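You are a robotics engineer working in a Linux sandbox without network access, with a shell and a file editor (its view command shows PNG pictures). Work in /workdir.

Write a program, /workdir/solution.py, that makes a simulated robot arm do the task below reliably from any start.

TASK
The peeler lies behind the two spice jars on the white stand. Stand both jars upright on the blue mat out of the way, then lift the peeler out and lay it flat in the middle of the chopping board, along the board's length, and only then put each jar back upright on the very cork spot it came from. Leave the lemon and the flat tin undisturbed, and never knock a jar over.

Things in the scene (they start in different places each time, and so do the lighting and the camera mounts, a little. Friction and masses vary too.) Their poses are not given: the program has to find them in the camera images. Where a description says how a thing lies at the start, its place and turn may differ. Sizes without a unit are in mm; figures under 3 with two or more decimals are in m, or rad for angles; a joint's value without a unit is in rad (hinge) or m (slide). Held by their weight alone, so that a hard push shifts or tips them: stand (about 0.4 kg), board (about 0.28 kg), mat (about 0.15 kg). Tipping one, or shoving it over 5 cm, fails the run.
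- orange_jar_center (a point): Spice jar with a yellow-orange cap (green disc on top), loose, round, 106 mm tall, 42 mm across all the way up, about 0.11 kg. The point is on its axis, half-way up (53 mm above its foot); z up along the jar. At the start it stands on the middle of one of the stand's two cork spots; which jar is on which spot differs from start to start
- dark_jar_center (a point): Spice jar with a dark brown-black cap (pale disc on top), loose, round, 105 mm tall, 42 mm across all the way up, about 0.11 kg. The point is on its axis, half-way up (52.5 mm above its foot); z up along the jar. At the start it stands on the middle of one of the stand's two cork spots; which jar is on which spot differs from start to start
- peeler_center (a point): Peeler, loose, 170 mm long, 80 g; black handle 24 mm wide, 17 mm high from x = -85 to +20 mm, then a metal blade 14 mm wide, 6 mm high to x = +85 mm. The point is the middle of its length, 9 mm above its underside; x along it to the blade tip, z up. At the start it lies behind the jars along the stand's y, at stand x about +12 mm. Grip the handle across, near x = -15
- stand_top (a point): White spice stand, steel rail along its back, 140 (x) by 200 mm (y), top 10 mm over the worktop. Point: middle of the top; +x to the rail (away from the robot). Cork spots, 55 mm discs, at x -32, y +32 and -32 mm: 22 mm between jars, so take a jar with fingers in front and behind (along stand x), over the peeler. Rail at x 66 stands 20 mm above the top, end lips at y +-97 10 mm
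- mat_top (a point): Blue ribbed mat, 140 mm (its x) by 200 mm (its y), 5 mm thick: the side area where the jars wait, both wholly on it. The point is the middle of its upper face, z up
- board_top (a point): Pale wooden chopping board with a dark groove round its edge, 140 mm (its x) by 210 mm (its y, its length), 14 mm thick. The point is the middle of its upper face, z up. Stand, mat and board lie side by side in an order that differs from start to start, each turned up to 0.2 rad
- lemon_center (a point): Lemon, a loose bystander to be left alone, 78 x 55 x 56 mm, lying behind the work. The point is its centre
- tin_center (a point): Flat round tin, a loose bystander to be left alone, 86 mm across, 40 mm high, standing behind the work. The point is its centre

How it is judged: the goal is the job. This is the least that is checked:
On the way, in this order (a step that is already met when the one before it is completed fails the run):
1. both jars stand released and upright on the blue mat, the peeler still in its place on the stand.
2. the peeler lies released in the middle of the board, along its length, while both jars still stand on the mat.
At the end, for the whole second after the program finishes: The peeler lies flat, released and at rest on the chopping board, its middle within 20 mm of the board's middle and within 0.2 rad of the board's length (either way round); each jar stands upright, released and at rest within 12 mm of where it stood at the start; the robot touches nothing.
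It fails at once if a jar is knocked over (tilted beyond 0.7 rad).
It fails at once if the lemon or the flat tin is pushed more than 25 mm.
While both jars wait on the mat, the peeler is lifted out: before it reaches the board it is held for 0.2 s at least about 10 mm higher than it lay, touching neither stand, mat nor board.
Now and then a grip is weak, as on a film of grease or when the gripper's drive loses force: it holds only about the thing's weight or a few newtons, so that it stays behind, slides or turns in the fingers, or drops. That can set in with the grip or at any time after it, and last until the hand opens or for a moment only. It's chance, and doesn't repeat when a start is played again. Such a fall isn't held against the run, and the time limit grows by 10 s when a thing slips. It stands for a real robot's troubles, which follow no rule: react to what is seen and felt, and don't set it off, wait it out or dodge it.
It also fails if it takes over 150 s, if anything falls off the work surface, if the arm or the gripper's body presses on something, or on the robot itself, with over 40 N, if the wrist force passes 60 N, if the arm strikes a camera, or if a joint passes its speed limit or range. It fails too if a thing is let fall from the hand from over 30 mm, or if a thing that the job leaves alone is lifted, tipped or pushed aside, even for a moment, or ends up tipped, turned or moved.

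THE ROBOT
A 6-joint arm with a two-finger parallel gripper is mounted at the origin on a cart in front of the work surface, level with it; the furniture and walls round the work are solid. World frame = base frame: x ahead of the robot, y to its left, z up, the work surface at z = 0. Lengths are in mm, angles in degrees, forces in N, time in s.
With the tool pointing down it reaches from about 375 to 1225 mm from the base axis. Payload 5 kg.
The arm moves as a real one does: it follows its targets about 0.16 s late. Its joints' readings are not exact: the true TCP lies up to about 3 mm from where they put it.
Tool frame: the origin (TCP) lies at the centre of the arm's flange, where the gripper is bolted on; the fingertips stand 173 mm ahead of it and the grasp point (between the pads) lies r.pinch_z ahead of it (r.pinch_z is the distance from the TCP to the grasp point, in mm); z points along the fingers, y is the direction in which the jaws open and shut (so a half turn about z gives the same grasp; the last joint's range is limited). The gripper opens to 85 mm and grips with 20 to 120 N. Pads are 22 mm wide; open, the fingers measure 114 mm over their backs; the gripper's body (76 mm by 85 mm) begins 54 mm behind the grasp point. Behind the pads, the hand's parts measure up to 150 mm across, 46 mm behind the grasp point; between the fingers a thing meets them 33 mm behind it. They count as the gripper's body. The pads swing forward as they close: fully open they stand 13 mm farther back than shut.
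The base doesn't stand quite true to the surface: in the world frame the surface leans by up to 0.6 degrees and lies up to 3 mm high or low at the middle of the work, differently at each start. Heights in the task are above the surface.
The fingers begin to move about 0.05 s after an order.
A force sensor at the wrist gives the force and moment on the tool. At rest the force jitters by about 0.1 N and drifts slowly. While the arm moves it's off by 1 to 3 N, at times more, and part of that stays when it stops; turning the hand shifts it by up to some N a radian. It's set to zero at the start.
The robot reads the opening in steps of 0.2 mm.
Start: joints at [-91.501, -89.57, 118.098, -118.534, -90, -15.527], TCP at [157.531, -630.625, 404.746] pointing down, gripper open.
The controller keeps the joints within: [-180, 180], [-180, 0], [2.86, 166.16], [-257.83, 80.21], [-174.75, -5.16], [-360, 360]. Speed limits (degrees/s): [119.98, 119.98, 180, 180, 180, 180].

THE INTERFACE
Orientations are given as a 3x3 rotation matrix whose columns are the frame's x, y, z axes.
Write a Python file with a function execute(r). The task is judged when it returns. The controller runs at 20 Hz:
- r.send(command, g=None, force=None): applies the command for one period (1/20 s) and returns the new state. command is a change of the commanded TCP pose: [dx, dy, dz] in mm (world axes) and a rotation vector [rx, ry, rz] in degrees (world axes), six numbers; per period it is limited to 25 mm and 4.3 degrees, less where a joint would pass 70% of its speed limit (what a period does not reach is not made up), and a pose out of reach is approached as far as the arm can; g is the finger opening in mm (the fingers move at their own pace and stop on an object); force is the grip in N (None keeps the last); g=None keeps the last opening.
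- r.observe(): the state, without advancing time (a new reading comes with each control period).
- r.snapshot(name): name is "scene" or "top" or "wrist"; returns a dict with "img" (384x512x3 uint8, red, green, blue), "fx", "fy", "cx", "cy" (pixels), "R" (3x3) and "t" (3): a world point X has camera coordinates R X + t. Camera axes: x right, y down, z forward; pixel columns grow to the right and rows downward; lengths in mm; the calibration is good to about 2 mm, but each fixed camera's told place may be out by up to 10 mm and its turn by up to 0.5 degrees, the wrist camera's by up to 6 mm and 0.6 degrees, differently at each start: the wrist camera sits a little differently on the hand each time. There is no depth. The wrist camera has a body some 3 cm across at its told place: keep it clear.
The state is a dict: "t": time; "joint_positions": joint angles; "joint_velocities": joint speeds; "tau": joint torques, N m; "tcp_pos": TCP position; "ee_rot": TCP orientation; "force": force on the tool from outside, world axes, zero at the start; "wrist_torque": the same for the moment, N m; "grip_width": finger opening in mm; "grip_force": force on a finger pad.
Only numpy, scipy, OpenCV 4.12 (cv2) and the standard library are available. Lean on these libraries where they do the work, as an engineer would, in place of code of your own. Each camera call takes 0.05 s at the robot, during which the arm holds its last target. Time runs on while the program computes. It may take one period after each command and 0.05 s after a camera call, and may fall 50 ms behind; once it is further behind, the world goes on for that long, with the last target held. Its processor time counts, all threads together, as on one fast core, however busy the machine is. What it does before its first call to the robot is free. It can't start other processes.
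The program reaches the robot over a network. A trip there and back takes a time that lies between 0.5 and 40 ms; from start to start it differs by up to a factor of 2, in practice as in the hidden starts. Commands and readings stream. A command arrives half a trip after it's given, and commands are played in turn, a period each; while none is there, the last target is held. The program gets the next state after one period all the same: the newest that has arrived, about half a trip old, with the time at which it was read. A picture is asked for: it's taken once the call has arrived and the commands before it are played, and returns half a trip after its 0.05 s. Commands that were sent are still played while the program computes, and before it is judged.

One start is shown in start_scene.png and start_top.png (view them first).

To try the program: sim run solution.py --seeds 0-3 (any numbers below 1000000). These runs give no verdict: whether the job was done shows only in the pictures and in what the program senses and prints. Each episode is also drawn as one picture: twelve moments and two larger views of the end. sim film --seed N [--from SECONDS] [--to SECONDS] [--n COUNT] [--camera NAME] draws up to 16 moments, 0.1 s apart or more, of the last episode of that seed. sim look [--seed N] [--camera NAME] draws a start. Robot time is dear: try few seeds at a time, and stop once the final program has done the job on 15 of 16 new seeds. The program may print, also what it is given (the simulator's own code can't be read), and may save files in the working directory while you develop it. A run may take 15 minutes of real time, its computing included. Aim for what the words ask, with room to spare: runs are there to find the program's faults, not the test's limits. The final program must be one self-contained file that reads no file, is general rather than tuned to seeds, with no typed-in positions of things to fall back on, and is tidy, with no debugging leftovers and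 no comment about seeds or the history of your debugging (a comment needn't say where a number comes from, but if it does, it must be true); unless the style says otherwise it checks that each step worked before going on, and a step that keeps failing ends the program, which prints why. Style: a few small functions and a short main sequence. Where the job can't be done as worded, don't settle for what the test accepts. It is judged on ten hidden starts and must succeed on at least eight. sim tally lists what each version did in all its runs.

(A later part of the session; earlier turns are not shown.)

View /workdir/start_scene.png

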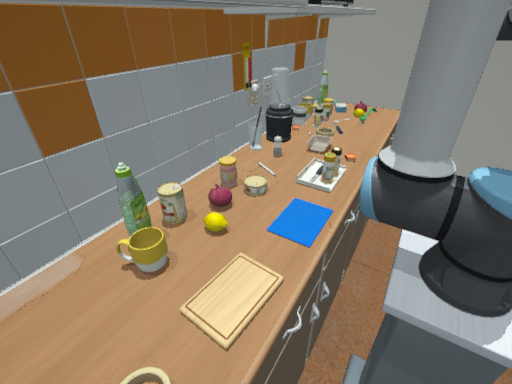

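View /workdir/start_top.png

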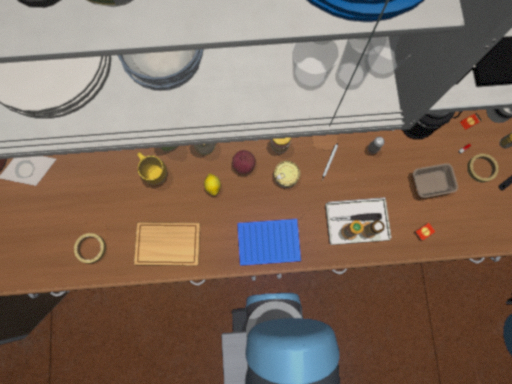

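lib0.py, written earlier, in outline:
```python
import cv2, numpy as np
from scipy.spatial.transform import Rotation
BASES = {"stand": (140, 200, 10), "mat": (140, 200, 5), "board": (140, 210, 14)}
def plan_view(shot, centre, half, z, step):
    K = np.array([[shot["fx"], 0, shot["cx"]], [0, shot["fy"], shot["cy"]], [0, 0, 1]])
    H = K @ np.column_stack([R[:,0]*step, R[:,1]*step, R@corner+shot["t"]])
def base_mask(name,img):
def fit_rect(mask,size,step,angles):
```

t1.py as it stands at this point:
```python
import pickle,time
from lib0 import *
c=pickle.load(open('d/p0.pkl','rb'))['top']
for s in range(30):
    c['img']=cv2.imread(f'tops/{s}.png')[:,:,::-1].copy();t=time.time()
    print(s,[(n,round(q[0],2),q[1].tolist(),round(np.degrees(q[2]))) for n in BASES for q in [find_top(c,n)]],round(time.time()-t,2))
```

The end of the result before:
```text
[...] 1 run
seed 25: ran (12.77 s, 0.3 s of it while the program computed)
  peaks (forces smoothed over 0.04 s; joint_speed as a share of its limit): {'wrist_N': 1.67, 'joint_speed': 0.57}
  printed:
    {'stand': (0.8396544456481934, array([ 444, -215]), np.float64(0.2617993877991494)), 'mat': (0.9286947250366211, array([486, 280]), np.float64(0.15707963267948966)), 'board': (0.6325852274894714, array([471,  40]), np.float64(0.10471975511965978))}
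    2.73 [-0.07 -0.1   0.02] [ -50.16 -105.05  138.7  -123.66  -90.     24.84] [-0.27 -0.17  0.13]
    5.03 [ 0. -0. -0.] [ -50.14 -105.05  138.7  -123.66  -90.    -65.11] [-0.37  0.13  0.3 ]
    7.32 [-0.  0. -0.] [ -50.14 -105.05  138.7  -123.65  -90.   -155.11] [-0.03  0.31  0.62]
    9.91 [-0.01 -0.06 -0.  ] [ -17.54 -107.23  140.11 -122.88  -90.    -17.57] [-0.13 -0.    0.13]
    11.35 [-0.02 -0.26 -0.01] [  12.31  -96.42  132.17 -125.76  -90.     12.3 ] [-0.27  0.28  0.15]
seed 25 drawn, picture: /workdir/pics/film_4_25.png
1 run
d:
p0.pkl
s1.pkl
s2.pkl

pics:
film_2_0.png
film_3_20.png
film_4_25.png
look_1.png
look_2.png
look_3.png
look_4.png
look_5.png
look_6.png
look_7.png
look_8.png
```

```bash
cd /workdir; python3 -c "
import pickle,cv2,numpy as np
r=[]
for k in (1,2):
  D=pickle.load(open(f'd/s{k}.pkl','rb'))
  i=[D[n]['img'][:,:,::-1] for n in ('stand0','stand1','stand2','mat','board','top')]
  r+=[np.hstack(i[:3]),np.hstack(i[3:])]
  c=D['mat'];s=c['st'];R=s['ee_rot']
  print(c['fx'],c['cx'],c['cy'],R.T@(-c['R'].T@c['t']-s['tcp_pos']), R.T@c['R'].T)
cv2.imwrite('m.png',np.vstack(r))
"
```

View /workdir/m.png

```text
306.7392290392129 262.2642007621252 188.66878594527313 [78.63589721 -8.46308326 29.79415818] [[-4.70968406e-04 -9.50248197e-01 -3.11493406e-01]
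 [ 9.99999870e-01 -5.08853499e-04  4.03500522e-05]
 [-1.96847074e-04 -3.11493347e-01  9.50248313e-01]]
306.7392290392129 262.2642007621252 188.66878594527313 [78.64584993 -8.44680208 29.78520686] [[-4.61273271e-04 -9.50245853e-01 -3.11500572e-01]
 [ 9.99999873e-01 -5.01467351e-04  4.89374955e-05]
 [-2.02710019e-04 -3.11500509e-01  9.50245964e-01]]
```

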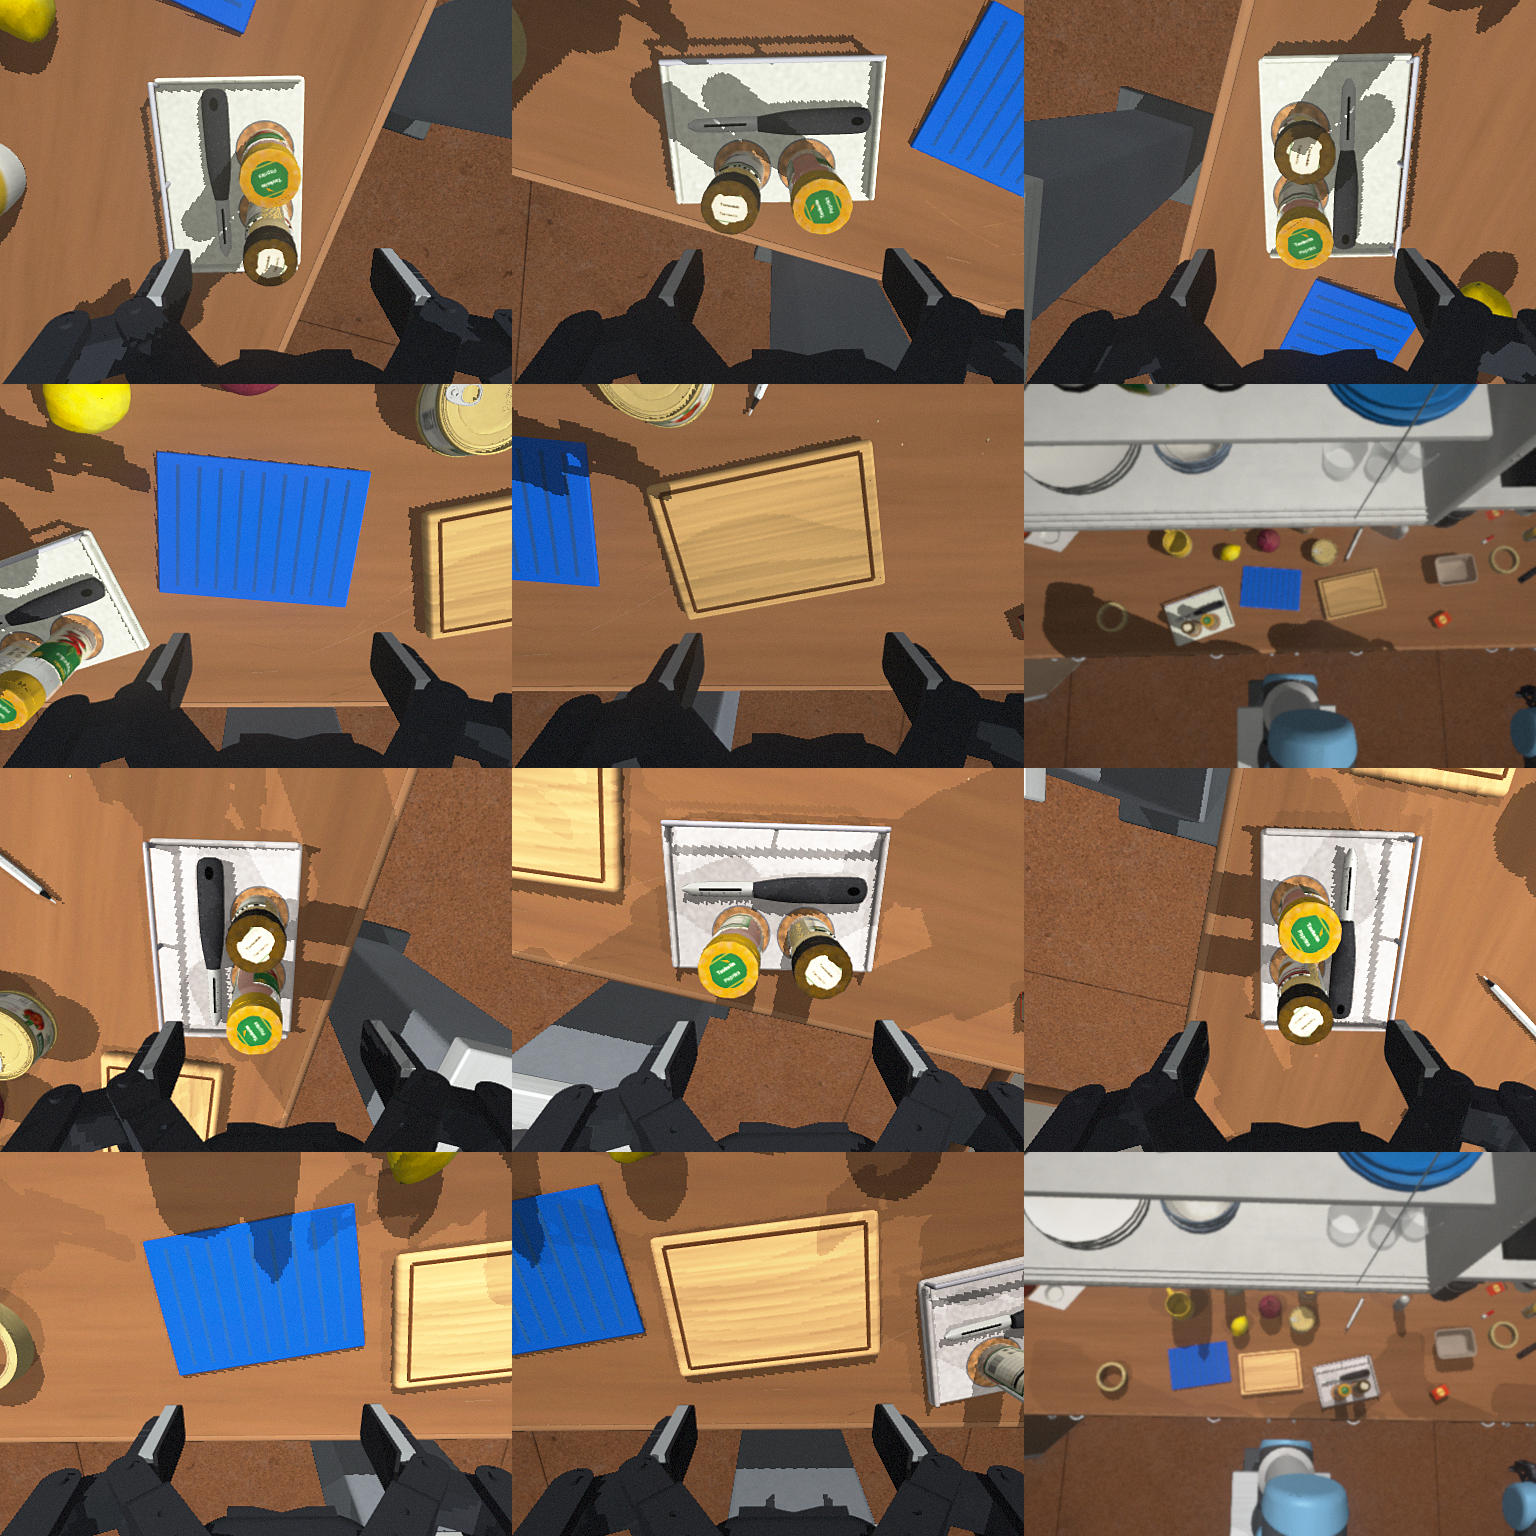

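```bash
cd /workdir; cat > t2.py <<'E'
import pickle
from lib0 import *
rows=[];pe=[]
for k in (1,2):
  D=pickle.load(open(f'd/s{k}.pkl','rb'));row=[]
  for n in ('stand0','stand1','stand2'):
    c=D[n];p=c['st']['tcp_pos']
    im,o=plan_view(c,p,(64,64),116,.25);row.append(im[:,:,::-1])
  rows.append(np.hstack(row))
  im,o=plan_view(D['stand1'],p[:2]+[40,0],(45,96),22,.25);pe.append(np.rot90(im[:,:,::-1]))
pe=np.hstack(pe);w=rows[0].shape[1]
cv2.imwrite('m.png',np.vstack(rows+[cv2.copyMakeBorder(pe,0,0,0,w-pe.shape[1],0)]))
E
python3 t2.py
```

View /workdir/m.png

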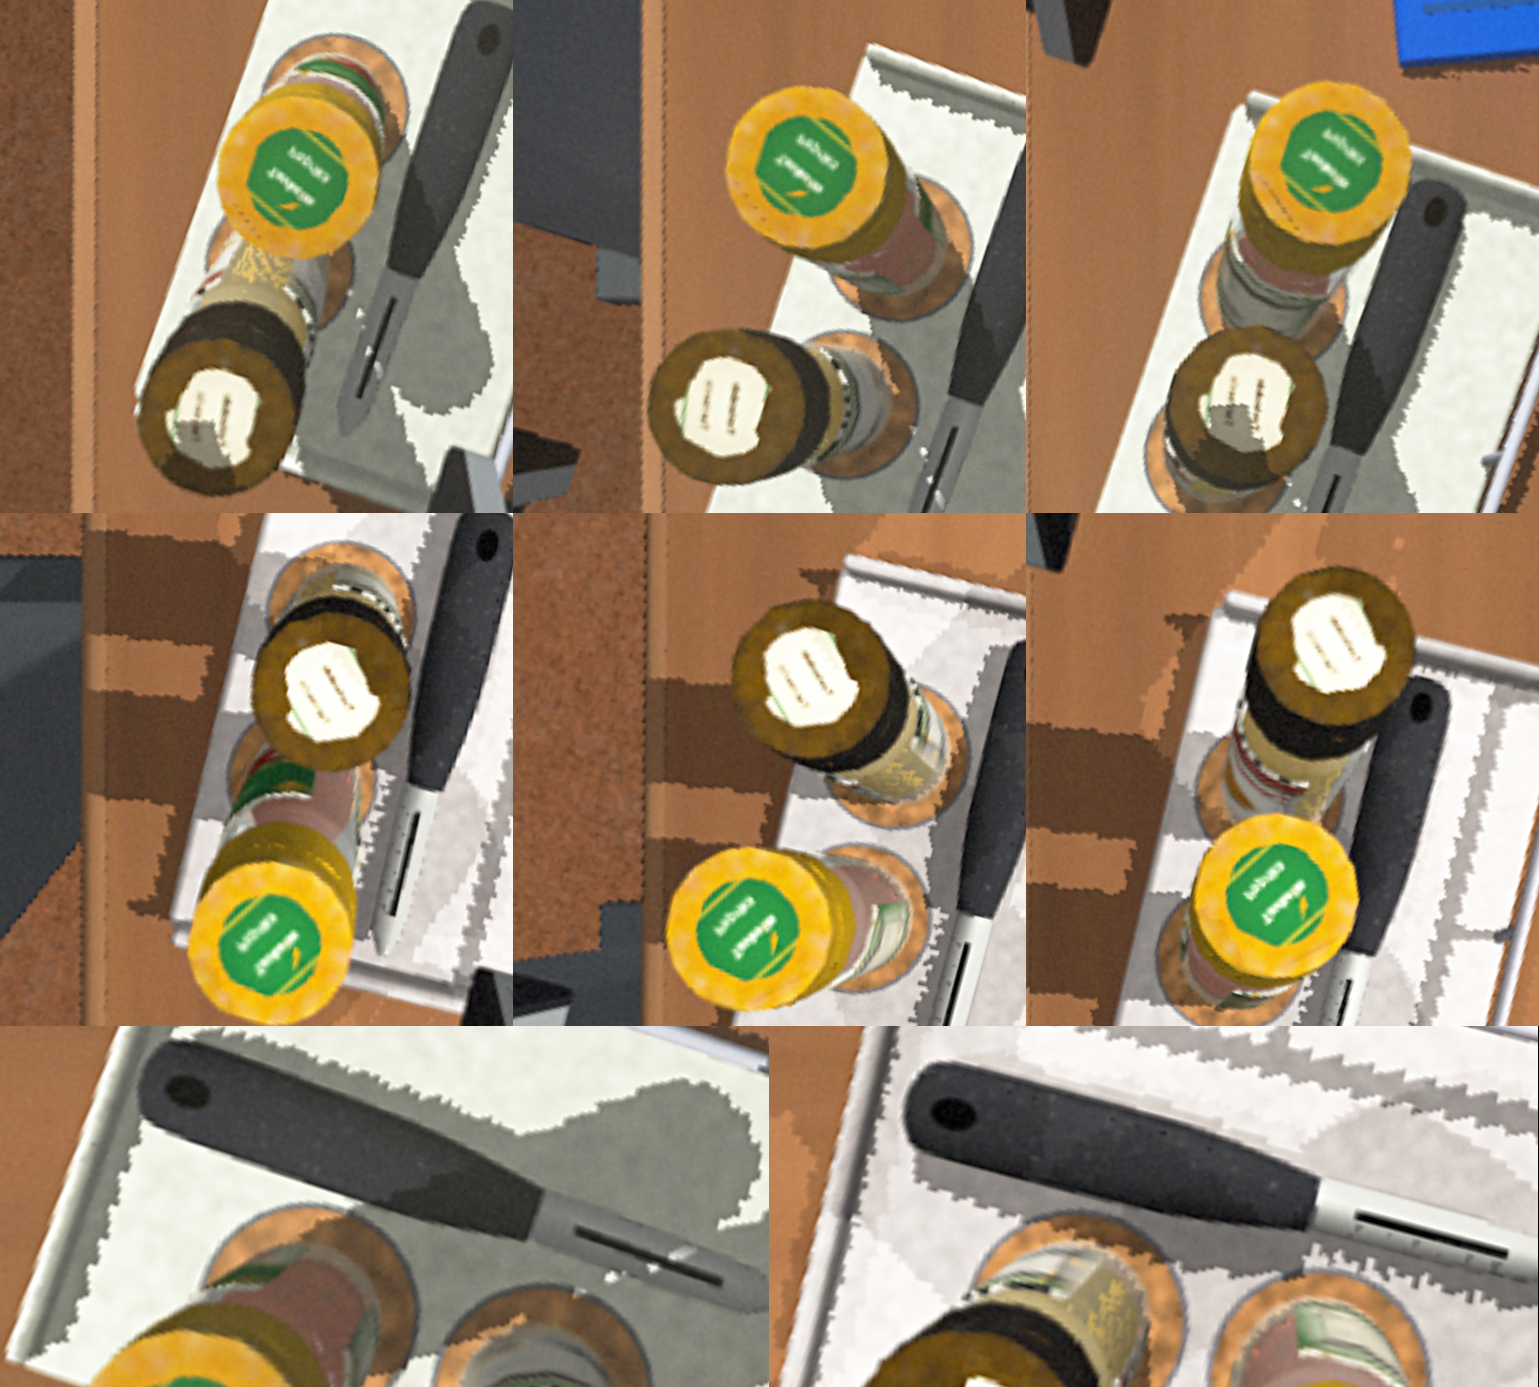

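```bash
cd /workdir; cat > solution.py <<'E'
"""Park two spice jars on the mat, lay the peeler on the board, put the jars back.

Lengths are in mm and angles in rad. The tool always points down; its yaw is the
heading of its x axis, and the jaws close across that heading.
"""
from collections import namedtuple

import cv2
import numpy as np

PERIOD = 0.05
TRIES = 4

BASE_SIZES = {"stand": (140, 200, 10), "mat": (140, 200, 5), "board": (140, 210, 14)}
JARS = ("orange jar", "dark jar")
JAR_HEIGHT, JAR_WIDTH = 105.5, 42
CORK_X = -32                 # cork spots, in the stand's frame
PARK_Y = 45                  # waiting places, either side of the mat's middle
PEELER_X = 12                # peeler, in the stand's frame
PEELER_GRIP_X = -15          # grip, in the peeler's frame
HANDLE_WIDTH, HANDLE_HEIGHT = 24, 17

FINGERTIP = 173              # ahead of the TCP
LOOK_Z = 330                 # TCP height: fingers above the jars, wrist below the wall cupboard
CARRY_Z = 45                 # underside of a carried thing: clears rail, board and peeler
OVER_JARS_Z = 140            # the same, where it has to cross the parked jars
JAR_GRIP_DEPTH = 22          # grasp point below the top of the cap
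JAR_OPENING, PEELER_OPENING = 75, 46
GRIP_FORCE = 30
HEIGHT_DOUBT = 10            # how far a surface may be from its nominal height

Base = namedtuple("Base", "xy angle size")


class Failure(Exception):
    """A step cannot be completed."""


def turn(angle):
    c, s = np.cos(angle), np.sin(angle)
    return np.array([[c, -s], [s, c]])


def distance(a, b):
    return float(np.linalg.norm(np.subtract(a, b)))


def box_distance(x, y, size):
    """How far a point is outside a centred rectangle (negative inside)."""
    return np.maximum(abs(x) - size[0] / 2, abs(y) - size[1] / 2)


def on_base(base, x, y):
    return base.xy + turn(base.angle) @ (x, y)


def off_base(base, xy):
    return box_distance(*turn(-base.angle) @ (xy - base.xy), base.size)


def ground(bases, xy):
    """Nominal height of the surface at xy."""
    return max([0] + [b.size[2] for b in bases.values() if off_base(b, xy) < 0])


# ---------------------------------------------------------------- the arm

class Arm:
    """Straight moves of the commanded pose, the gripper and the wrist camera."""

    def __init__(self, r):
        self.r = r
        self.state = r.observe()
        self.pos = np.array(self.state["tcp_pos"], float)
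        self.yaw = np.arctan2(self.state["ee_rot"][1][0], self.state["ee_rot"][0][0])
        self.camera_bias = np.zeros(2)    # error of what the wrist camera locates, turning with the tool

    def step(self, pos, yaw, opening=None):
        command = [*(pos - self.pos), 0, 0, np.degrees(yaw - self.yaw)]
        self.state = self.r.send(command, opening, GRIP_FORCE)
        self.pos, self.yaw = pos, yaw

    def hold(self, periods, opening=None):
        for _ in range(periods):
            self.step(self.pos, self.yaw, opening)

    def move(self, xy, z, yaw=None, speed=380, opening=None, check=None):
        """Move with ramped speed. Stop and return False as soon as check() fails."""
        start, start_yaw = self.pos, self.yaw
        way = np.array([*xy, z]) - start
        spin = 0 if yaw is None else yaw - start_yaw
        periods = int(max(np.linalg.norm(way) / speed, abs(spin) / 1.4) / PERIOD) + 1
        progress = np.cumsum(np.convolve(np.ones(periods), np.ones(6)))
        for i, share in enumerate(progress / progress[-1]):
            self.step(start + share * way, start_yaw + share * spin, opening)
            if check and i % 3 == 2 and not check():
                return False
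        return True

    def settle(self):
        self.hold(7)
        if distance(self.state["tcp_pos"], self.pos) > 3:
            raise Failure(f"the arm did not reach {self.pos.round()}")

    def touch_down(self, z):
        """Go down to a contact expected at TCP height z. Return whether it was felt."""
        self.move(self.pos[:2], min(self.pos[2], z + HEIGHT_DOUBT), speed=100)
        self.hold(4)
        forces = []
        while self.pos[2] > z - HEIGHT_DOUBT:
            self.step(self.pos - (0, 0, 0.3), self.yaw)
            forces.append(self.state["force"][2])
            if forces[-1] - np.median(forces[-12:]) > 2.5:
                # The arm is stiff and late: take back the travel still under way at once.
                self.step(np.array([*self.pos[:2], self.state["tcp_pos"][2] + 0.3]), self.yaw)
                self.hold(4)
                return True
        return False

    def set_fingers(self, opening):
        """Open or close, and wait until the fingers have stopped."""
        widths = []
        while len(widths) < 6 or (np.ptp(widths[-4:]) > 0.5 and len(widths) < 50):
            self.hold(1, opening)
            widths.append(self.state["grip_width"])

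    def holds(self, width):
        return abs(self.state["grip_width"] - width) < 5

    def picture(self):
        shot = dict(self.r.snapshot("wrist"))
        shot["t"] = shot["t"] + shot["R"][:, :2] @ turn(self.yaw) @ self.camera_bias
        return shot

    def look(self, xy, yaw, ahead=0, opening=85):
        """A wrist picture from above, with xy lying `ahead` of the tool along its heading."""
        self.move(xy - turn(yaw) @ (ahead, 0), LOOK_Z, yaw, opening=opening)
        self.settle()
        return self.picture()


# ---------------------------------------------------------------- vision

def plan_view(shot, centre, half_size, z, step):
    """The picture laid on the plane at height z (columns along x, rows along y), and its origin."""
    origin = np.subtract(centre, half_size)
    R = shot["R"]
    K = np.array([[shot["fx"], 0, shot["cx"]], [0, shot["fy"], shot["cy"]], [0, 0, 1]])
    H = K @ np.column_stack([R[:, 0] * step, R[:, 1] * step, R @ (*origin, z) + shot["t"]])
    size = [int(2 * h / step) + 1 for h in half_size]
    view = cv2.warpPerspective(shot["img"], H, size, flags=cv2.INTER_LINEAR | cv2.WARP_INVERSE_MAP)
    return view.astype(np.float32) + 1, origin


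def contrast(inside, outside):
    return inside / inside.sum() - outside / outside.sum()


def fit_template(signal, step, template, angles):
    """Score, offset from the origin and angle at which template(x, y) matches the signal best."""
    n = int(140 / step)
    y, x = np.mgrid[-n:n + 1, -n:n + 1] * step
    fits = []
    for a in angles:
        kernel = template(x * np.cos(a) + y * np.sin(a), y * np.cos(a) - x * np.sin(a))
        match = cv2.filter2D(signal.astype(np.float32), -1, kernel.astype(np.float32),
                             borderType=cv2.BORDER_REPLICATE)
        _, score, _, pixel = cv2.minMaxLoc(match)
        fits.append((score, pixel, a))
    score, pixel, angle = max(fits)
    return score, step * np.array(pixel), angle


def base_signal(name, view):
    """How much each pixel looks like this base, from colour ratios that shadows leave alone."""
    red, green, blue = cv2.split(view)
    lit = view.max(2) > 45
    if name == "mat":
        return lit & (blue > 1.5 * red)
    if name == "stand":
        return lit & (view.min(2) > 0.75 * view.max(2))
    return (lit & (blue < 0.85 * green)) * np.clip((green / red - 0.62) / 0.15, 0, 1.3)


def find_base(name, shot, centre, half_size, step, degrees):
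    size = BASE_SIZES[name]

    def template(x, y):
        d = box_distance(x, y, size)
        return contrast((d < 0) & (d > -20), (d > 0) & (d < 12))

    view, origin = plan_view(shot, centre, half_size, size[2], step)
    score, offset, angle = fit_template(base_signal(name, view), step, template, np.radians(degrees))
    if score < 0.3:
        raise Failure(f"cannot see the {name}")
    return Base(origin + offset, angle, size)


def find_cap(jar, shot, centre, z, reach):
    """Middle of the jar's cap at height z: a green or pale disc in a yellow-brown ring. Or None."""
    step = 0.5
    view, origin = plan_view(shot, centre, (reach + 20, reach + 20), z, step)
    red, green, blue = cv2.split(view)
    ring = (blue < 0.55 * red) & (green < 1.05 * red)
    if jar == "orange jar":
        disc = (green > 1.2 * red) & (green > 1.1 * blue)
    else:
        disc = (blue > 0.65 * red) & (red > 0.85 * green) & (red > 50)
    disc = cv2.morphologyEx(disc.astype(np.uint8), cv2.MORPH_CLOSE, np.ones((3, 3)))
    around = np.array([turn(a)[:, 0] for a in np.linspace(0, 2 * np.pi, 36)])
    found = []
    for outline in cv2.findContours(disc, cv2.RETR_LIST, cv2.CHAIN_APPROX_SIMPLE)[0]:
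        m = cv2.moments(cv2.convexHull(outline))
        radius = np.sqrt(m["m00"] / np.pi) * step
        if not 8.5 < radius < 15 or cv2.minEnclosingCircle(outline)[1] * step > 1.3 * radius:
            continue
        middle = np.array([m["m10"], m["m01"]]) / m["m00"]
        cols, rows = np.clip(middle + around * 1.35 * radius / step, 0, len(ring) - 1).astype(int).T
        green_disc = np.mean((green > 1.2 * red)[int(middle[1]) - 12:int(middle[1]) + 12, int(middle[0]) - 12:int(middle[0]) + 12]) > 0.3
        if ring[rows, cols].mean() > 0.75 and green_disc == (jar == "orange jar"):
            found.append(origin + middle * step)
    return min(found, key=lambda xy: distance(xy, centre), default=None)


def peeler_template(x, y):
    """The dark handle, tapering to the blade, and the dark slot in the blade."""
    half_width = np.interp(x, (-85, -78, -12, 20), (6, 12, 12, 7))
    d = np.maximum(abs(y) - half_width, abs(x + 32.5) - 52.5)
    blade = abs(x - 51) < 18
    return (contrast(d < 0, (d > 0) & (d < 7))
            + 0.3 * contrast(blade & (abs(y) < 1.2), blade & (abs(abs(y) - 4) < 1.5)))


def find_peeler(shot, centre, z):
    """Middle and heading of the peeler lying on a surface at height z. Or None."""
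    shot = dict(shot, img=shot["img"][:245])      # the rows below show the black fingers

    def fit(middle, reach, step, angles):
        view, origin = plan_view(shot, middle, (reach, reach), z + 12, step)
        brightness = view.max(2)
        darkness = -np.log(np.maximum(brightness, 25))
        darkness[brightness < 8] = np.median(darkness[brightness >= 8])
        score, offset, angle = fit_template(darkness, step, peeler_template, angles)
        return score, origin + offset, angle

    _, xy, angle = fit(centre, 220, 2, np.radians(np.arange(0, 360, 8)))
    fine = angle + np.radians(np.arange(-6, 7, 1.5))
    score, xy, angle = fit(xy, 150, 1, np.concatenate([fine, fine + np.pi]))
    print("   peeler score", round(score, 2))  # DBG
    return (xy, angle) if score > 0.6 else None


# ---------------------------------------------------------------- finding things

def calibrate(arm, stand):
    """Find both jars from two opposed views; half their disagreement is the camera's bias."""
    between = on_base(stand, CORK_X, 0)
    views = []
    for yaw in (stand.angle - np.pi / 2, stand.angle + np.pi / 2):
        shot = arm.look(between, yaw)
        views.append([find_cap(jar, shot, between, stand.size[2] + JAR_HEIGHT, 80) for jar in JARS])
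    if any(cap is None for view in views for cap in view):
        raise Failure("cannot see both jars on the stand")
    first, second = np.array(views)
    arm.camera_bias = turn(-arm.yaw) @ (second - first).mean(0) / 2
    return dict(zip(JARS, (first + second) / 2))


def survey(arm):
    """Find the bases roughly from the top camera, then closely from the wrist. Also the jars."""
    top = arm.r.snapshot("top")
    rough = {name: find_base(name, top, (550, 0), (250, 700), 3, np.arange(-39, 40, 3))
             for name in BASE_SIZES}
    shots = {}
    for name in sorted(rough, key=lambda n: rough[n].xy[1]):
        if name == "stand":
            homes = calibrate(arm, rough[name])
        yaw = rough[name].angle + np.copysign(np.pi / 2, arm.yaw)
        shots[name] = arm.look(rough[name].xy, yaw, ahead=35), yaw, arm.camera_bias
    bases = {}
    for name, (shot, yaw, bias) in shots.items():
        degrees = np.degrees(rough[name].angle) + np.arange(-4, 5)
        base = find_base(name, shot, rough[name].xy, (160, 170), 1.5, degrees)
        bases[name] = base._replace(xy=base.xy - turn(yaw) @ (arm.camera_bias - bias))
    return bases, homes


def search(arm, name, find, xy, yaw, ahead):
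    """Look for a thing at xy, then to either side. Return find()'s result from a centred view."""
    for shift in (0, 110, -110):
        spot = xy + (0, shift)
        for _ in range(3):
            found = find(arm.look(spot, yaw, ahead), spot)
            if found is None:
                break
            if distance(found[0], spot) < 20:
                return found
            spot = found[0]
    raise Failure(f"cannot find the {name}")


def locate_jar(arm, bases, jar, xy, yaw):
    def find(shot, spot):
        cap = find_cap(jar, shot, spot, ground(bases, spot) + JAR_HEIGHT, 130)
        return None if cap is None else (cap,)

    return search(arm, jar + " standing upright", find, xy, yaw, 0)[0]


def locate_peeler(arm, bases, xy, yaw):
    return search(arm, "peeler", lambda shot, spot: find_peeler(shot, spot, ground(bases, spot)),
                  xy, yaw, 35)


# ---------------------------------------------------------------- handling

def flat_spot(bases, xy, towards):
    """The place nearest xy, on the line to `towards`, where a jar stands clear of every edge."""
    heading = (towards - xy) / max(distance(towards, xy), 1)
    for shift in sorted(range(-120, 121, 3), key=abs):
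        spot = xy + shift * heading
        if all(abs(off_base(base, spot)) > JAR_WIDTH / 2 + 6 for base in bases.values()):
            return spot
    return towards


def jar_watch(arm, jar):
    """A check that the jar just gripped is still held firmly, and has not moved in the fingers."""
    shot, axis = arm.picture(), arm.pos[:2]
    cap_z = arm.pos[2] - arm.r.pinch_z + JAR_GRIP_DEPTH
    start = find_cap(jar, shot, axis, cap_z, 20)
    print("   in hand", None if start is None else turn(-arm.yaw) @ (start - axis), arm.state["grip_width"], arm.state["grip_force"])  # DBG

    def check():
        # The camera rides with the hand, so the first picture's pose serves for all.
        cap = find_cap(jar, dict(shot, img=arm.picture()["img"]), axis, cap_z, 20)
        return (arm.holds(JAR_WIDTH) and arm.state["grip_force"] > GRIP_FORCE / 3
                and cap is not None and start is not None and distance(cap, start) < 3)

    return check


def carry_jar(arm, bases, jar, xy, goal, yaw):
    """One try at taking the jar from xy to goal. Return where it was let go."""
    reach = JAR_HEIGHT - JAR_GRIP_DEPTH + arm.r.pinch_z       # from its foot to the TCP
    arm.move(xy, LOOK_Z, opening=JAR_OPENING)
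    arm.move(xy, ground(bases, xy) + reach, speed=200)
    arm.hold(4)
    arm.set_fingers(0)
    if arm.holds(JAR_WIDTH):
        firm = jar_watch(arm, jar)
        if not (arm.move(xy, CARRY_Z + reach, speed=100, check=firm)
                and arm.move(goal, CARRY_Z + reach, yaw, speed=180, check=firm)):
            print(f"the {jar} slipped: setting it down to grip it again")
            if arm.holds(JAR_WIDTH) and distance(arm.pos[:2], xy) > 1:
                arm.move(flat_spot(bases, arm.pos[:2], goal), arm.pos[2], speed=100)
        if arm.holds(JAR_WIDTH):
            felt = arm.touch_down(ground(bases, arm.pos[:2]) + reach)
            print("   jar down", felt, arm.pos[2] - ground(bases, arm.pos[:2]) - reach)  # DBG
    arm.set_fingers(JAR_OPENING)
    arm.move(arm.pos[:2], LOOK_Z, speed=250)
    return arm.pos[:2]


def move_jar(arm, bases, jar, xy, source, goal, target, tolerance):
    """Take the jar from xy on the base `source` to goal on the base `target`, and check it."""
    yaw, goal_yaw = source.angle + np.pi / 2, target.angle + np.pi / 2
    xy = locate_jar(arm, bases, jar, xy, yaw)
    for _ in range(TRIES):
        xy = carry_jar(arm, bases, jar, xy, goal, goal_yaw)
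        xy = locate_jar(arm, bases, jar, xy, arm.yaw)
        print("   ", jar, "off goal", xy - goal, arm.state["t"])  # DBG
        if distance(xy, goal) < tolerance:
            return
    raise Failure(f"the {jar} did not get to its place in {TRIES} tries")


def upright_yaw(heading):
    """Of the two tool yaws that grip across a heading, the one nearer the working yaw."""
    return heading % np.pi


def carry_peeler(arm, bases, xy, heading, jars):
    """One try at laying the peeler along the board's middle. Return where it was let go."""
    board = bases["board"]
    grip, yaw = xy + turn(heading) @ (PEELER_GRIP_X, 0), upright_yaw(heading)
    goal_yaw = board.angle + np.pi / 2
    goal = board.xy + turn(heading + goal_yaw - yaw) @ (PEELER_GRIP_X, 0)
    way = np.linspace(grip, goal, 50)
    if min(distance(grip, jar) for jar in jars) < 100:
        raise Failure("the peeler lies too near a jar to be gripped")
    crosses_jars = min(distance(p, jar) for p in way for jar in jars) < 140
    height = (OVER_JARS_Z if crosses_jars else CARRY_Z) + FINGERTIP

    arm.move(grip, LOOK_Z, yaw, opening=PEELER_OPENING)
    felt = arm.touch_down(ground(bases, grip) + FINGERTIP)
    print("   tips down", felt, arm.pos[2] - ground(bases, grip) - FINGERTIP)  # DBG
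    arm.move(grip, arm.pos[2] + 4)                # the pads swing forward as they close
    reach = arm.pos[2] - ground(bases, grip)
    arm.set_fingers(0)
    print("   peeler grip", arm.state["grip_width"], arm.state["grip_force"])  # DBG

    def held():
        return arm.holds(HANDLE_WIDTH)

    if (held() and arm.move(grip, height, speed=150, check=held)
            and arm.move(goal, height, goal_yaw, speed=200, check=held)):
        felt = arm.touch_down(board.size[2] + reach)
        print("   peeler down", felt, arm.pos[2] - board.size[2] - reach)  # DBG
    else:
        print("the peeler slipped: looking for it")
    arm.set_fingers(PEELER_OPENING)
    arm.move(arm.pos[:2], LOOK_Z, speed=250)
    return arm.pos[:2] - turn(heading + arm.yaw - yaw) @ (PEELER_GRIP_X, 0)


def move_peeler(arm, bases, jars):
    """Take the peeler from the stand to the board, and check it."""
    stand, board = bases["stand"], bases["board"]
    xy, heading = locate_peeler(arm, bases, on_base(stand, PEELER_X, 0), stand.angle + np.pi / 2)
    print("   peeler on stand", turn(-stand.angle) @ (xy - stand.xy), heading - stand.angle)  # DBG
    for _ in range(TRIES):
        xy = carry_peeler(arm, bases, xy, heading, jars)
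        xy, heading = locate_peeler(arm, bases, xy, arm.yaw)
        print("   peeler off goal", xy - board.xy, np.cos(heading - board.angle), arm.state["t"])  # DBG
        if distance(xy, board.xy) < 10 and abs(np.cos(heading - board.angle)) < 0.1:
            return
    raise Failure(f"the peeler did not get to the board in {TRIES} tries")


def execute(r):
    arm = Arm(r)
    try:
        bases, homes = survey(arm)
        print(bases, homes, arm.camera_bias, [turn(-bases["stand"].angle) @ (h - bases["stand"].xy) for h in homes.values()])  # DBG
        stand, mat = bases["stand"], bases["mat"]
        # The jar nearer the mat goes first, to the far place, so that no jar passes the other.
        jars = sorted(JARS, key=lambda jar: distance(homes[jar], mat.xy))
        places = sorted((on_base(mat, 0, y) for y in (PARK_Y, -PARK_Y)),
                        key=lambda place: -distance(place, stand.xy))
        for jar, place in zip(jars, places):
            move_jar(arm, bases, jar, homes[jar], stand, place, mat, tolerance=12)
        move_peeler(arm, bases, places)
        for jar, place in zip(jars[::-1], places[::-1]):
            move_jar(arm, bases, jar, place, mat, homes[jar], stand, tolerance=6)
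        print("done")
    except Failure as failure:
        print("stopped:", failure)
E
cat > t3.py <<'E'
import pickle,time
from solution import *
np.set_printoptions(precision=1,suppress=True)
c=pickle.load(open('d/p0.pkl','rb'))['top']
import solution
ft=solution.fit_template
def f2(*a):
    o=ft(*a);print('%.2f'%o[0],end=' ');return o
solution.fit_template=f2
for s in range(30):
    c['img']=cv2.imread(f'tops/{s}.png')[:,:,::-1].copy()
    print(s,[(q.xy,round(np.degrees(q.angle))) for n in BASE_SIZES for q in [find_base(n,c,(550,0),(250,700),3,np.arange(-39,40,3))]])
for k in (1,2):
  D=pickle.load(open(f'd/s{k}.pkl','rb'))
  for n in ('stand0','stand1','stand2'):
    c=D[n];p=c['st']['tcp_pos'][:2];t=time.time()
    print([find_cap(j,c,p,115.5,130) for j in JARS],time.time()-t);t=time.time()
    print(find_peeler(c,p,10),time.time()-t)
  for n,m in (('stand1','stand'),('mat','mat'),('board','board')):
    _,p,a=D['B'][m];t=time.time()
    print(find_base(m,D[n],p,(160,170),1.5,np.degrees(a)+np.arange(-4,5)),p,a,time.time()-t)
  print(find_peeler(D['board'],D['B']['board'][1],10))
E
python3 t3.py
```

```text
0.78 0.94 0.34 0 [(array([ 462, -352]), -12), (array([516, 314]), -12), (array([459, -46]), 6)]
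0.79 0.91 0.54 1 [(array([522, -85]), -21), (array([576, 416]), 3), (array([ 588, -340]), 0)]
0.88 0.92 0.51 2 [(array([465, 227]), 0), (array([ 486, -331]), -6), (array([459, -85]), -9)]
0.88 0.92 0.53 3 [(array([492,  20]), 0), (array([486, 251]), 0), (array([ 507, -319]), -6)]
0.74 0.95 0.73 4 [(array([534, 413]), -9), (array([ 468, -229]), 0), (array([462, 110]), -6)]
0.89 0.89 0.85 5 [(array([ 453, -175]), -3), (array([477,  71]), -6), (array([468, 383]), -9)]
0.88 0.91 0.73 6 [(array([ 450, -289]), -12), (array([480, 119]), 6), (array([582, 407]), -6)]
0.80 0.88 0.50 7 [(array([ 507, -283]), -6), (array([570, 239]), -3), (array([447,  -7]), 9)]
0.86 0.91 0.90 8 [(array([444, 374]), 9), (array([501,  20]), 0), (array([ 492, -328]), 3)]
0.88 0.88 0.55 9 [(array([ 456, -280]), 15), (array([480, 308]), -12), (array([525,  44]), 9)]
0.88 0.92 0.39 10 [(array([ 474, -133]), -18), (array([564, 383]), -3), (array([699, 344]), 0)]
0.77 1.00 0.41 11 [(array([441, 251]), -3), (array([501,  -7]), 0), (array([ 444, -274]), -9)]
0.87 0.91 0.52 12 [(array([ 531, -328]), -6), (array([441, 401]), 0), (array([474,  11]), -9)]
0.70 0.94 0.44 13 [(array([ 498, -316]), -9), (array([576, 368]), 9), (array([714, 425]), 0)]
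0.77 0.91 0.52 14 [(array([465,  83]), 3), (array([543, 368]), -9), (array([ 531, -346]), 6)]
0.82 0.93 0.64 15 [(array([525, 368]), 0), (array([447, 107]), 9), (array([ 516, -319]), -3)]
0.88 0.91 0.63 16 [(array([ 459, -316]), -15), (array([525, 359]), 6), (array([474,   8]), 9)]
0.78 0.93 0.43 17 [(array([504, 317]), 3), (array([447, -76]), 3), (array([ 444, -316]), 3)]
0.86 0.92 0.65 18 [(array([456, 323]), -24), (array([462,  71]), 6), (array([ 486, -256]), 0)]
0.90 0.87 0.41 19 [(array([468,  83]), 3), (array([465, 329]), 0), (array([ 516, -331]), 0)]
0.77 0.93 0.43 20 [(array([462, 308]), 21), (array([555,  71]), -3), (array([ 534, -199]), 12)]
0.87 0.89 0.38 21 [(array([ 465, -301]), -6), (array([507, -64]), 3), (array([435, 200]), -9)]
0.90 0.90 0.89 22 [(array([ 426, -316]), 6), (array([435,  71]), -12), (array([531, 341]), 6)]
0.87 0.89 0.60 23 [(array([513, 221]), -12), (array([ 525, -298]), -6), (array([540, -37]), -9)]
0.83 0.94 0.79 24 [(array([468, 356]), 0), (array([ 522, -334]), -3), (array([573,  44]), -9)]
0.88 0.95 0.40 25 [(array([ 471, -181]), 12), (array([525, 311]), 9), (array([504,  74]), 6)]
0.80 0.92 0.50 26 [(array([555, 101]), 0), (array([552, 362]), -3), (array([ 606, -352]), -6)]
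0.86 0.88 0.53 27 [(array([495, 341]), -9), (array([ 519, -301]), -9), (array([534, -70]), -9)]
0.80 0.94 0.61 28 [(array([507,  38]), -21), (array([522, 347]), 9), (array([ 540, -325]), 12)]
0.87 0.93 0.47 29 [(array([474, 272]), -15), (array([ 558, -367]), 3), (array([459, -94]), -3)]
[array([423.8, 244.9]), array([403.1, 305.1])] 0.020241260528564453
0.91 1.07    peeler score 1.07
(array([459.6, 286.1]), np.float64(1.9285888234537343)) 0.3019754886627197
[array([422.6, 241.5]), array([401.9, 301.8])] 0.017099618911743164
0.99 1.17    peeler score 1.17
(array([458.6, 282.1]), np.float64(1.9285888234537343)) 0.29830288887023926
[array([425.9, 240.2]), array([405. , 300.5])] 0.016611337661743164
1.06 1.24    peeler score 1.24
(array([460.6, 282.1]), np.float64(1.9285888234537343)) 0.31467604637145996
0.66 Base(xy=array([446., 281.]), angle=np.float64(0.33161255787892263), size=(140, 200, 10)) [444 274] 0.3141592653589793 0.04292130470275879
0.94 Base(xy=array([536.,  47.]), angle=np.float64(-0.08726646259971649), size=(140, 200, 5)) [537  34] -0.10471975511965978 0.03699851036071777
0.46 Base(xy=array([ 510.5, -227.5]), angle=np.float64(0.19198621771937627), size=(140, 210, 14)) [ 513 -239] 0.20943951023931956 0.039880990982055664
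0.66 0.45    peeler score 0.45
None
[array([ 416.4, -179. ]), array([ 431.3, -242.1])] 0.014384746551513672
1.47 1.51    peeler score 1.51
(array([ 466.1, -200.3]), np.float64(1.8151424220741028)) 0.2998814582824707
[array([ 407.4, -183.2]), array([ 422.7, -246.2])] 0.016725540161132812
1.32 1.39    peeler score 1.39
(array([ 458.1, -202.3]), np.float64(1.8151424220741028)) 0.3354332447052002
[array([ 411.8, -192.1]), array([ 426.5, -254.8])] 0.016398191452026367
1.29 1.36    peeler score 1.36
(array([ 459.1, -210.3]), np.float64(1.8151424220741028)) 0.3352522850036621
0.62 Base(xy=array([ 447.5, -208. ]), angle=np.float64(0.22689280275926282), size=(140, 200, 10)) [ 444 -215] 0.2617993877991494 0.042023658752441406
0.97 Base(xy=array([491. , 291.5]), angle=np.float64(0.17453292519943295), size=(140, 200, 5)) [486 280] 0.15707963267948966 0.03811073303222656
0.60 Base(xy=array([474.5,  51.5]), angle=np.float64(0.12217304763960309), size=(140, 210, 14)) [471  40] 0.10471975511965978 0.04096674919128418
0.66 0.63    peeler score 0.63
(array([ 373, -212]), np.float64(1.5620696805349248))
```

```bash
cd /workdir; python3 - <<'E'
s=open('solution.py').read()
s=s.replace('''    return (lit & (blue < 0.85 * green)) * np.clip((green / red - 0.62) / 0.15, 0, 1.3)
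''','''    # The board is wood like the worktop, but paler and yellower.
    wood = lit & (blue < 0.85 * green) & (blue > 0.3 * red)
    paler = np.log(green / np.percentile(green[wood], 40)) / 0.4
    yellower = (green / red - np.percentile((green / red)[wood], 40)) / 0.08
    return wood * (np.clip(paler, 0, 1) + np.clip(yellower, 0, 1)) / 2
''').replace("score > 0.6","score > 0.75").replace('''"""How much each pixel looks like this base, from colour ratios that shadows leave alone."""''','''"""How much each pixel looks like this base, mostly by colour ratios, which shadows leave alone."""''')
open('solution.py','w').write(s)
E
cat > t4.py <<'E'
import pickle
from solution import *
import solution
c=pickle.load(open('d/p0.pkl','rb'))['top']
for s in range(30):
    c['img']=cv2.imread(f'tops/{s}.png')[:,:,::-1].copy();o=[]
    for n,size in BASE_SIZES.items():
        def template(x, y):
            d = box_distance(x, y, size);return contrast((d < 0) & (d > -20), (d > 0) & (d < 12))
        v,org=plan_view(c,(550,0),(250,700),10,3);sig=base_signal(n,v).astype(np.float32)
        A=np.radians(np.arange(-39,40,3))
        a=fit_template(sig,3,template,A);cv2.circle(sig,tuple((a[1]//3).tolist()),42,0,-1);b=fit_template(sig,3,template,A)
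        o.append('%s %.2f/%.2f %s'%(n,a[0],b[0],org+a[1]))
    print(s,*o)
E
python3 t4.py; python3 t3.py | grep 210
```

```text
0 stand 0.78/0.32 [ 462 -352] mat 0.93/0.00 [513 314] board 0.66/0.21 [459 -46]
1 stand 0.79/0.24 [522 -85] mat 0.91/0.00 [576 413] board 0.78/0.20 [ 591 -343]
2 stand 0.88/0.31 [465 227] mat 0.91/0.00 [ 486 -328] board 0.75/0.17 [459 -85]
3 stand 0.88/0.33 [492  20] mat 0.90/0.00 [486 248] board 0.78/0.18 [ 507 -319]
4 stand 0.74/0.31 [534 413] mat 0.94/0.00 [ 468 -229] board 0.75/0.18 [462 110]
5 stand 0.89/0.27 [ 453 -175] mat 0.87/0.00 [477  68] board 0.81/0.19 [471 386]
6 stand 0.88/0.23 [ 450 -289] mat 0.89/0.00 [480 119] board 0.78/0.17 [585 407]
7 stand 0.80/0.31 [ 507 -283] mat 0.87/0.00 [570 236] board 0.71/0.20 [447  -7]
8 stand 0.86/0.30 [444 374] mat 0.87/0.00 [501  20] board 0.81/0.19 [ 492 -331]
9 stand 0.88/0.29 [ 456 -280] mat 0.88/0.00 [480 308] board 0.79/0.19 [525  44]
10 stand 0.88/0.32 [ 474 -133] mat 0.90/0.00 [561 383] board 0.68/0.23 [438 116]
11 stand 0.77/0.32 [441 251] mat 1.00/0.00 [501  -7] board 0.75/0.17 [ 447 -277]
12 stand 0.87/0.31 [ 531 -328] mat 0.89/0.00 [441 398] board 0.78/0.19 [474  11]
13 stand 0.70/0.32 [ 498 -316] mat 0.92/0.00 [576 365] board 0.69/0.19 [531  17]
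14 stand 0.77/0.31 [465  83] mat 0.93/0.00 [540 368] board 0.72/0.16 [ 531 -346]
15 stand 0.82/0.23 [525 368] mat 0.94/0.00 [447 107] board 0.71/0.18 [ 519 -319]
16 stand 0.88/0.32 [ 459 -316] mat 0.90/0.00 [525 356] board 0.77/0.16 [474   5]
17 stand 0.78/0.24 [504 317] mat 0.93/0.00 [447 -76] board 0.71/0.19 [ 447 -316]
18 stand 0.86/0.31 [456 323] mat 0.90/0.00 [462  71] board 0.77/0.17 [ 486 -256]
19 stand 0.90/0.32 [468  83] mat 0.84/0.00 [465 332] board 0.70/0.21 [ 516 -334]
20 stand 0.77/0.24 [462 308] mat 0.93/0.00 [555  71] board 0.65/0.24 [ 534 -202]
21 stand 0.87/0.31 [ 465 -301] mat 0.88/0.00 [507 -64] board 0.69/0.21 [438 200]
22 stand 0.90/0.30 [ 426 -316] mat 0.88/0.00 [435  71] board 0.81/0.16 [531 341]
23 stand 0.87/0.19 [513 221] mat 0.88/0.00 [ 525 -298] board 0.75/0.23 [543 -34]
24 stand 0.83/0.30 [468 356] mat 0.93/0.00 [ 522 -334] board 0.73/0.18 [573  44]
25 stand 0.88/0.29 [ 471 -181] mat 0.94/0.00 [525 311] board 0.70/0.25 [504  74]
26 stand 0.80/0.31 [555 101] mat 0.91/0.00 [552 359] board 0.76/0.20 [ 606 -355]
27 stand 0.86/0.30 [495 341] mat 0.87/0.00 [ 516 -301] board 0.77/0.23 [534 -70]
28 stand 0.80/0.32 [507  38] mat 0.93/0.00 [522 344] board 0.77/0.18 [ 540 -328]
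29 stand 0.87/0.29 [474 272] mat 0.92/0.00 [ 558 -367] board 0.77/0.19 [459 -97]
0.69 Base(xy=array([ 510.5, -227.5]), angle=np.float64(0.19198621771937627), size=(140, 210, 14)) [ 513 -239] 0.20943951023931956 0.03581714630126953
(array([ 459.1, -210.3]), np.float64(1.8151424220741028)) 0.30084657669067383
0.73 Base(xy=array([474.5,  51.5]), angle=np.float64(0.12217304763960309), size=(140, 210, 14)) [471  40] 0.10471975511965978 0.037840843200683594
```

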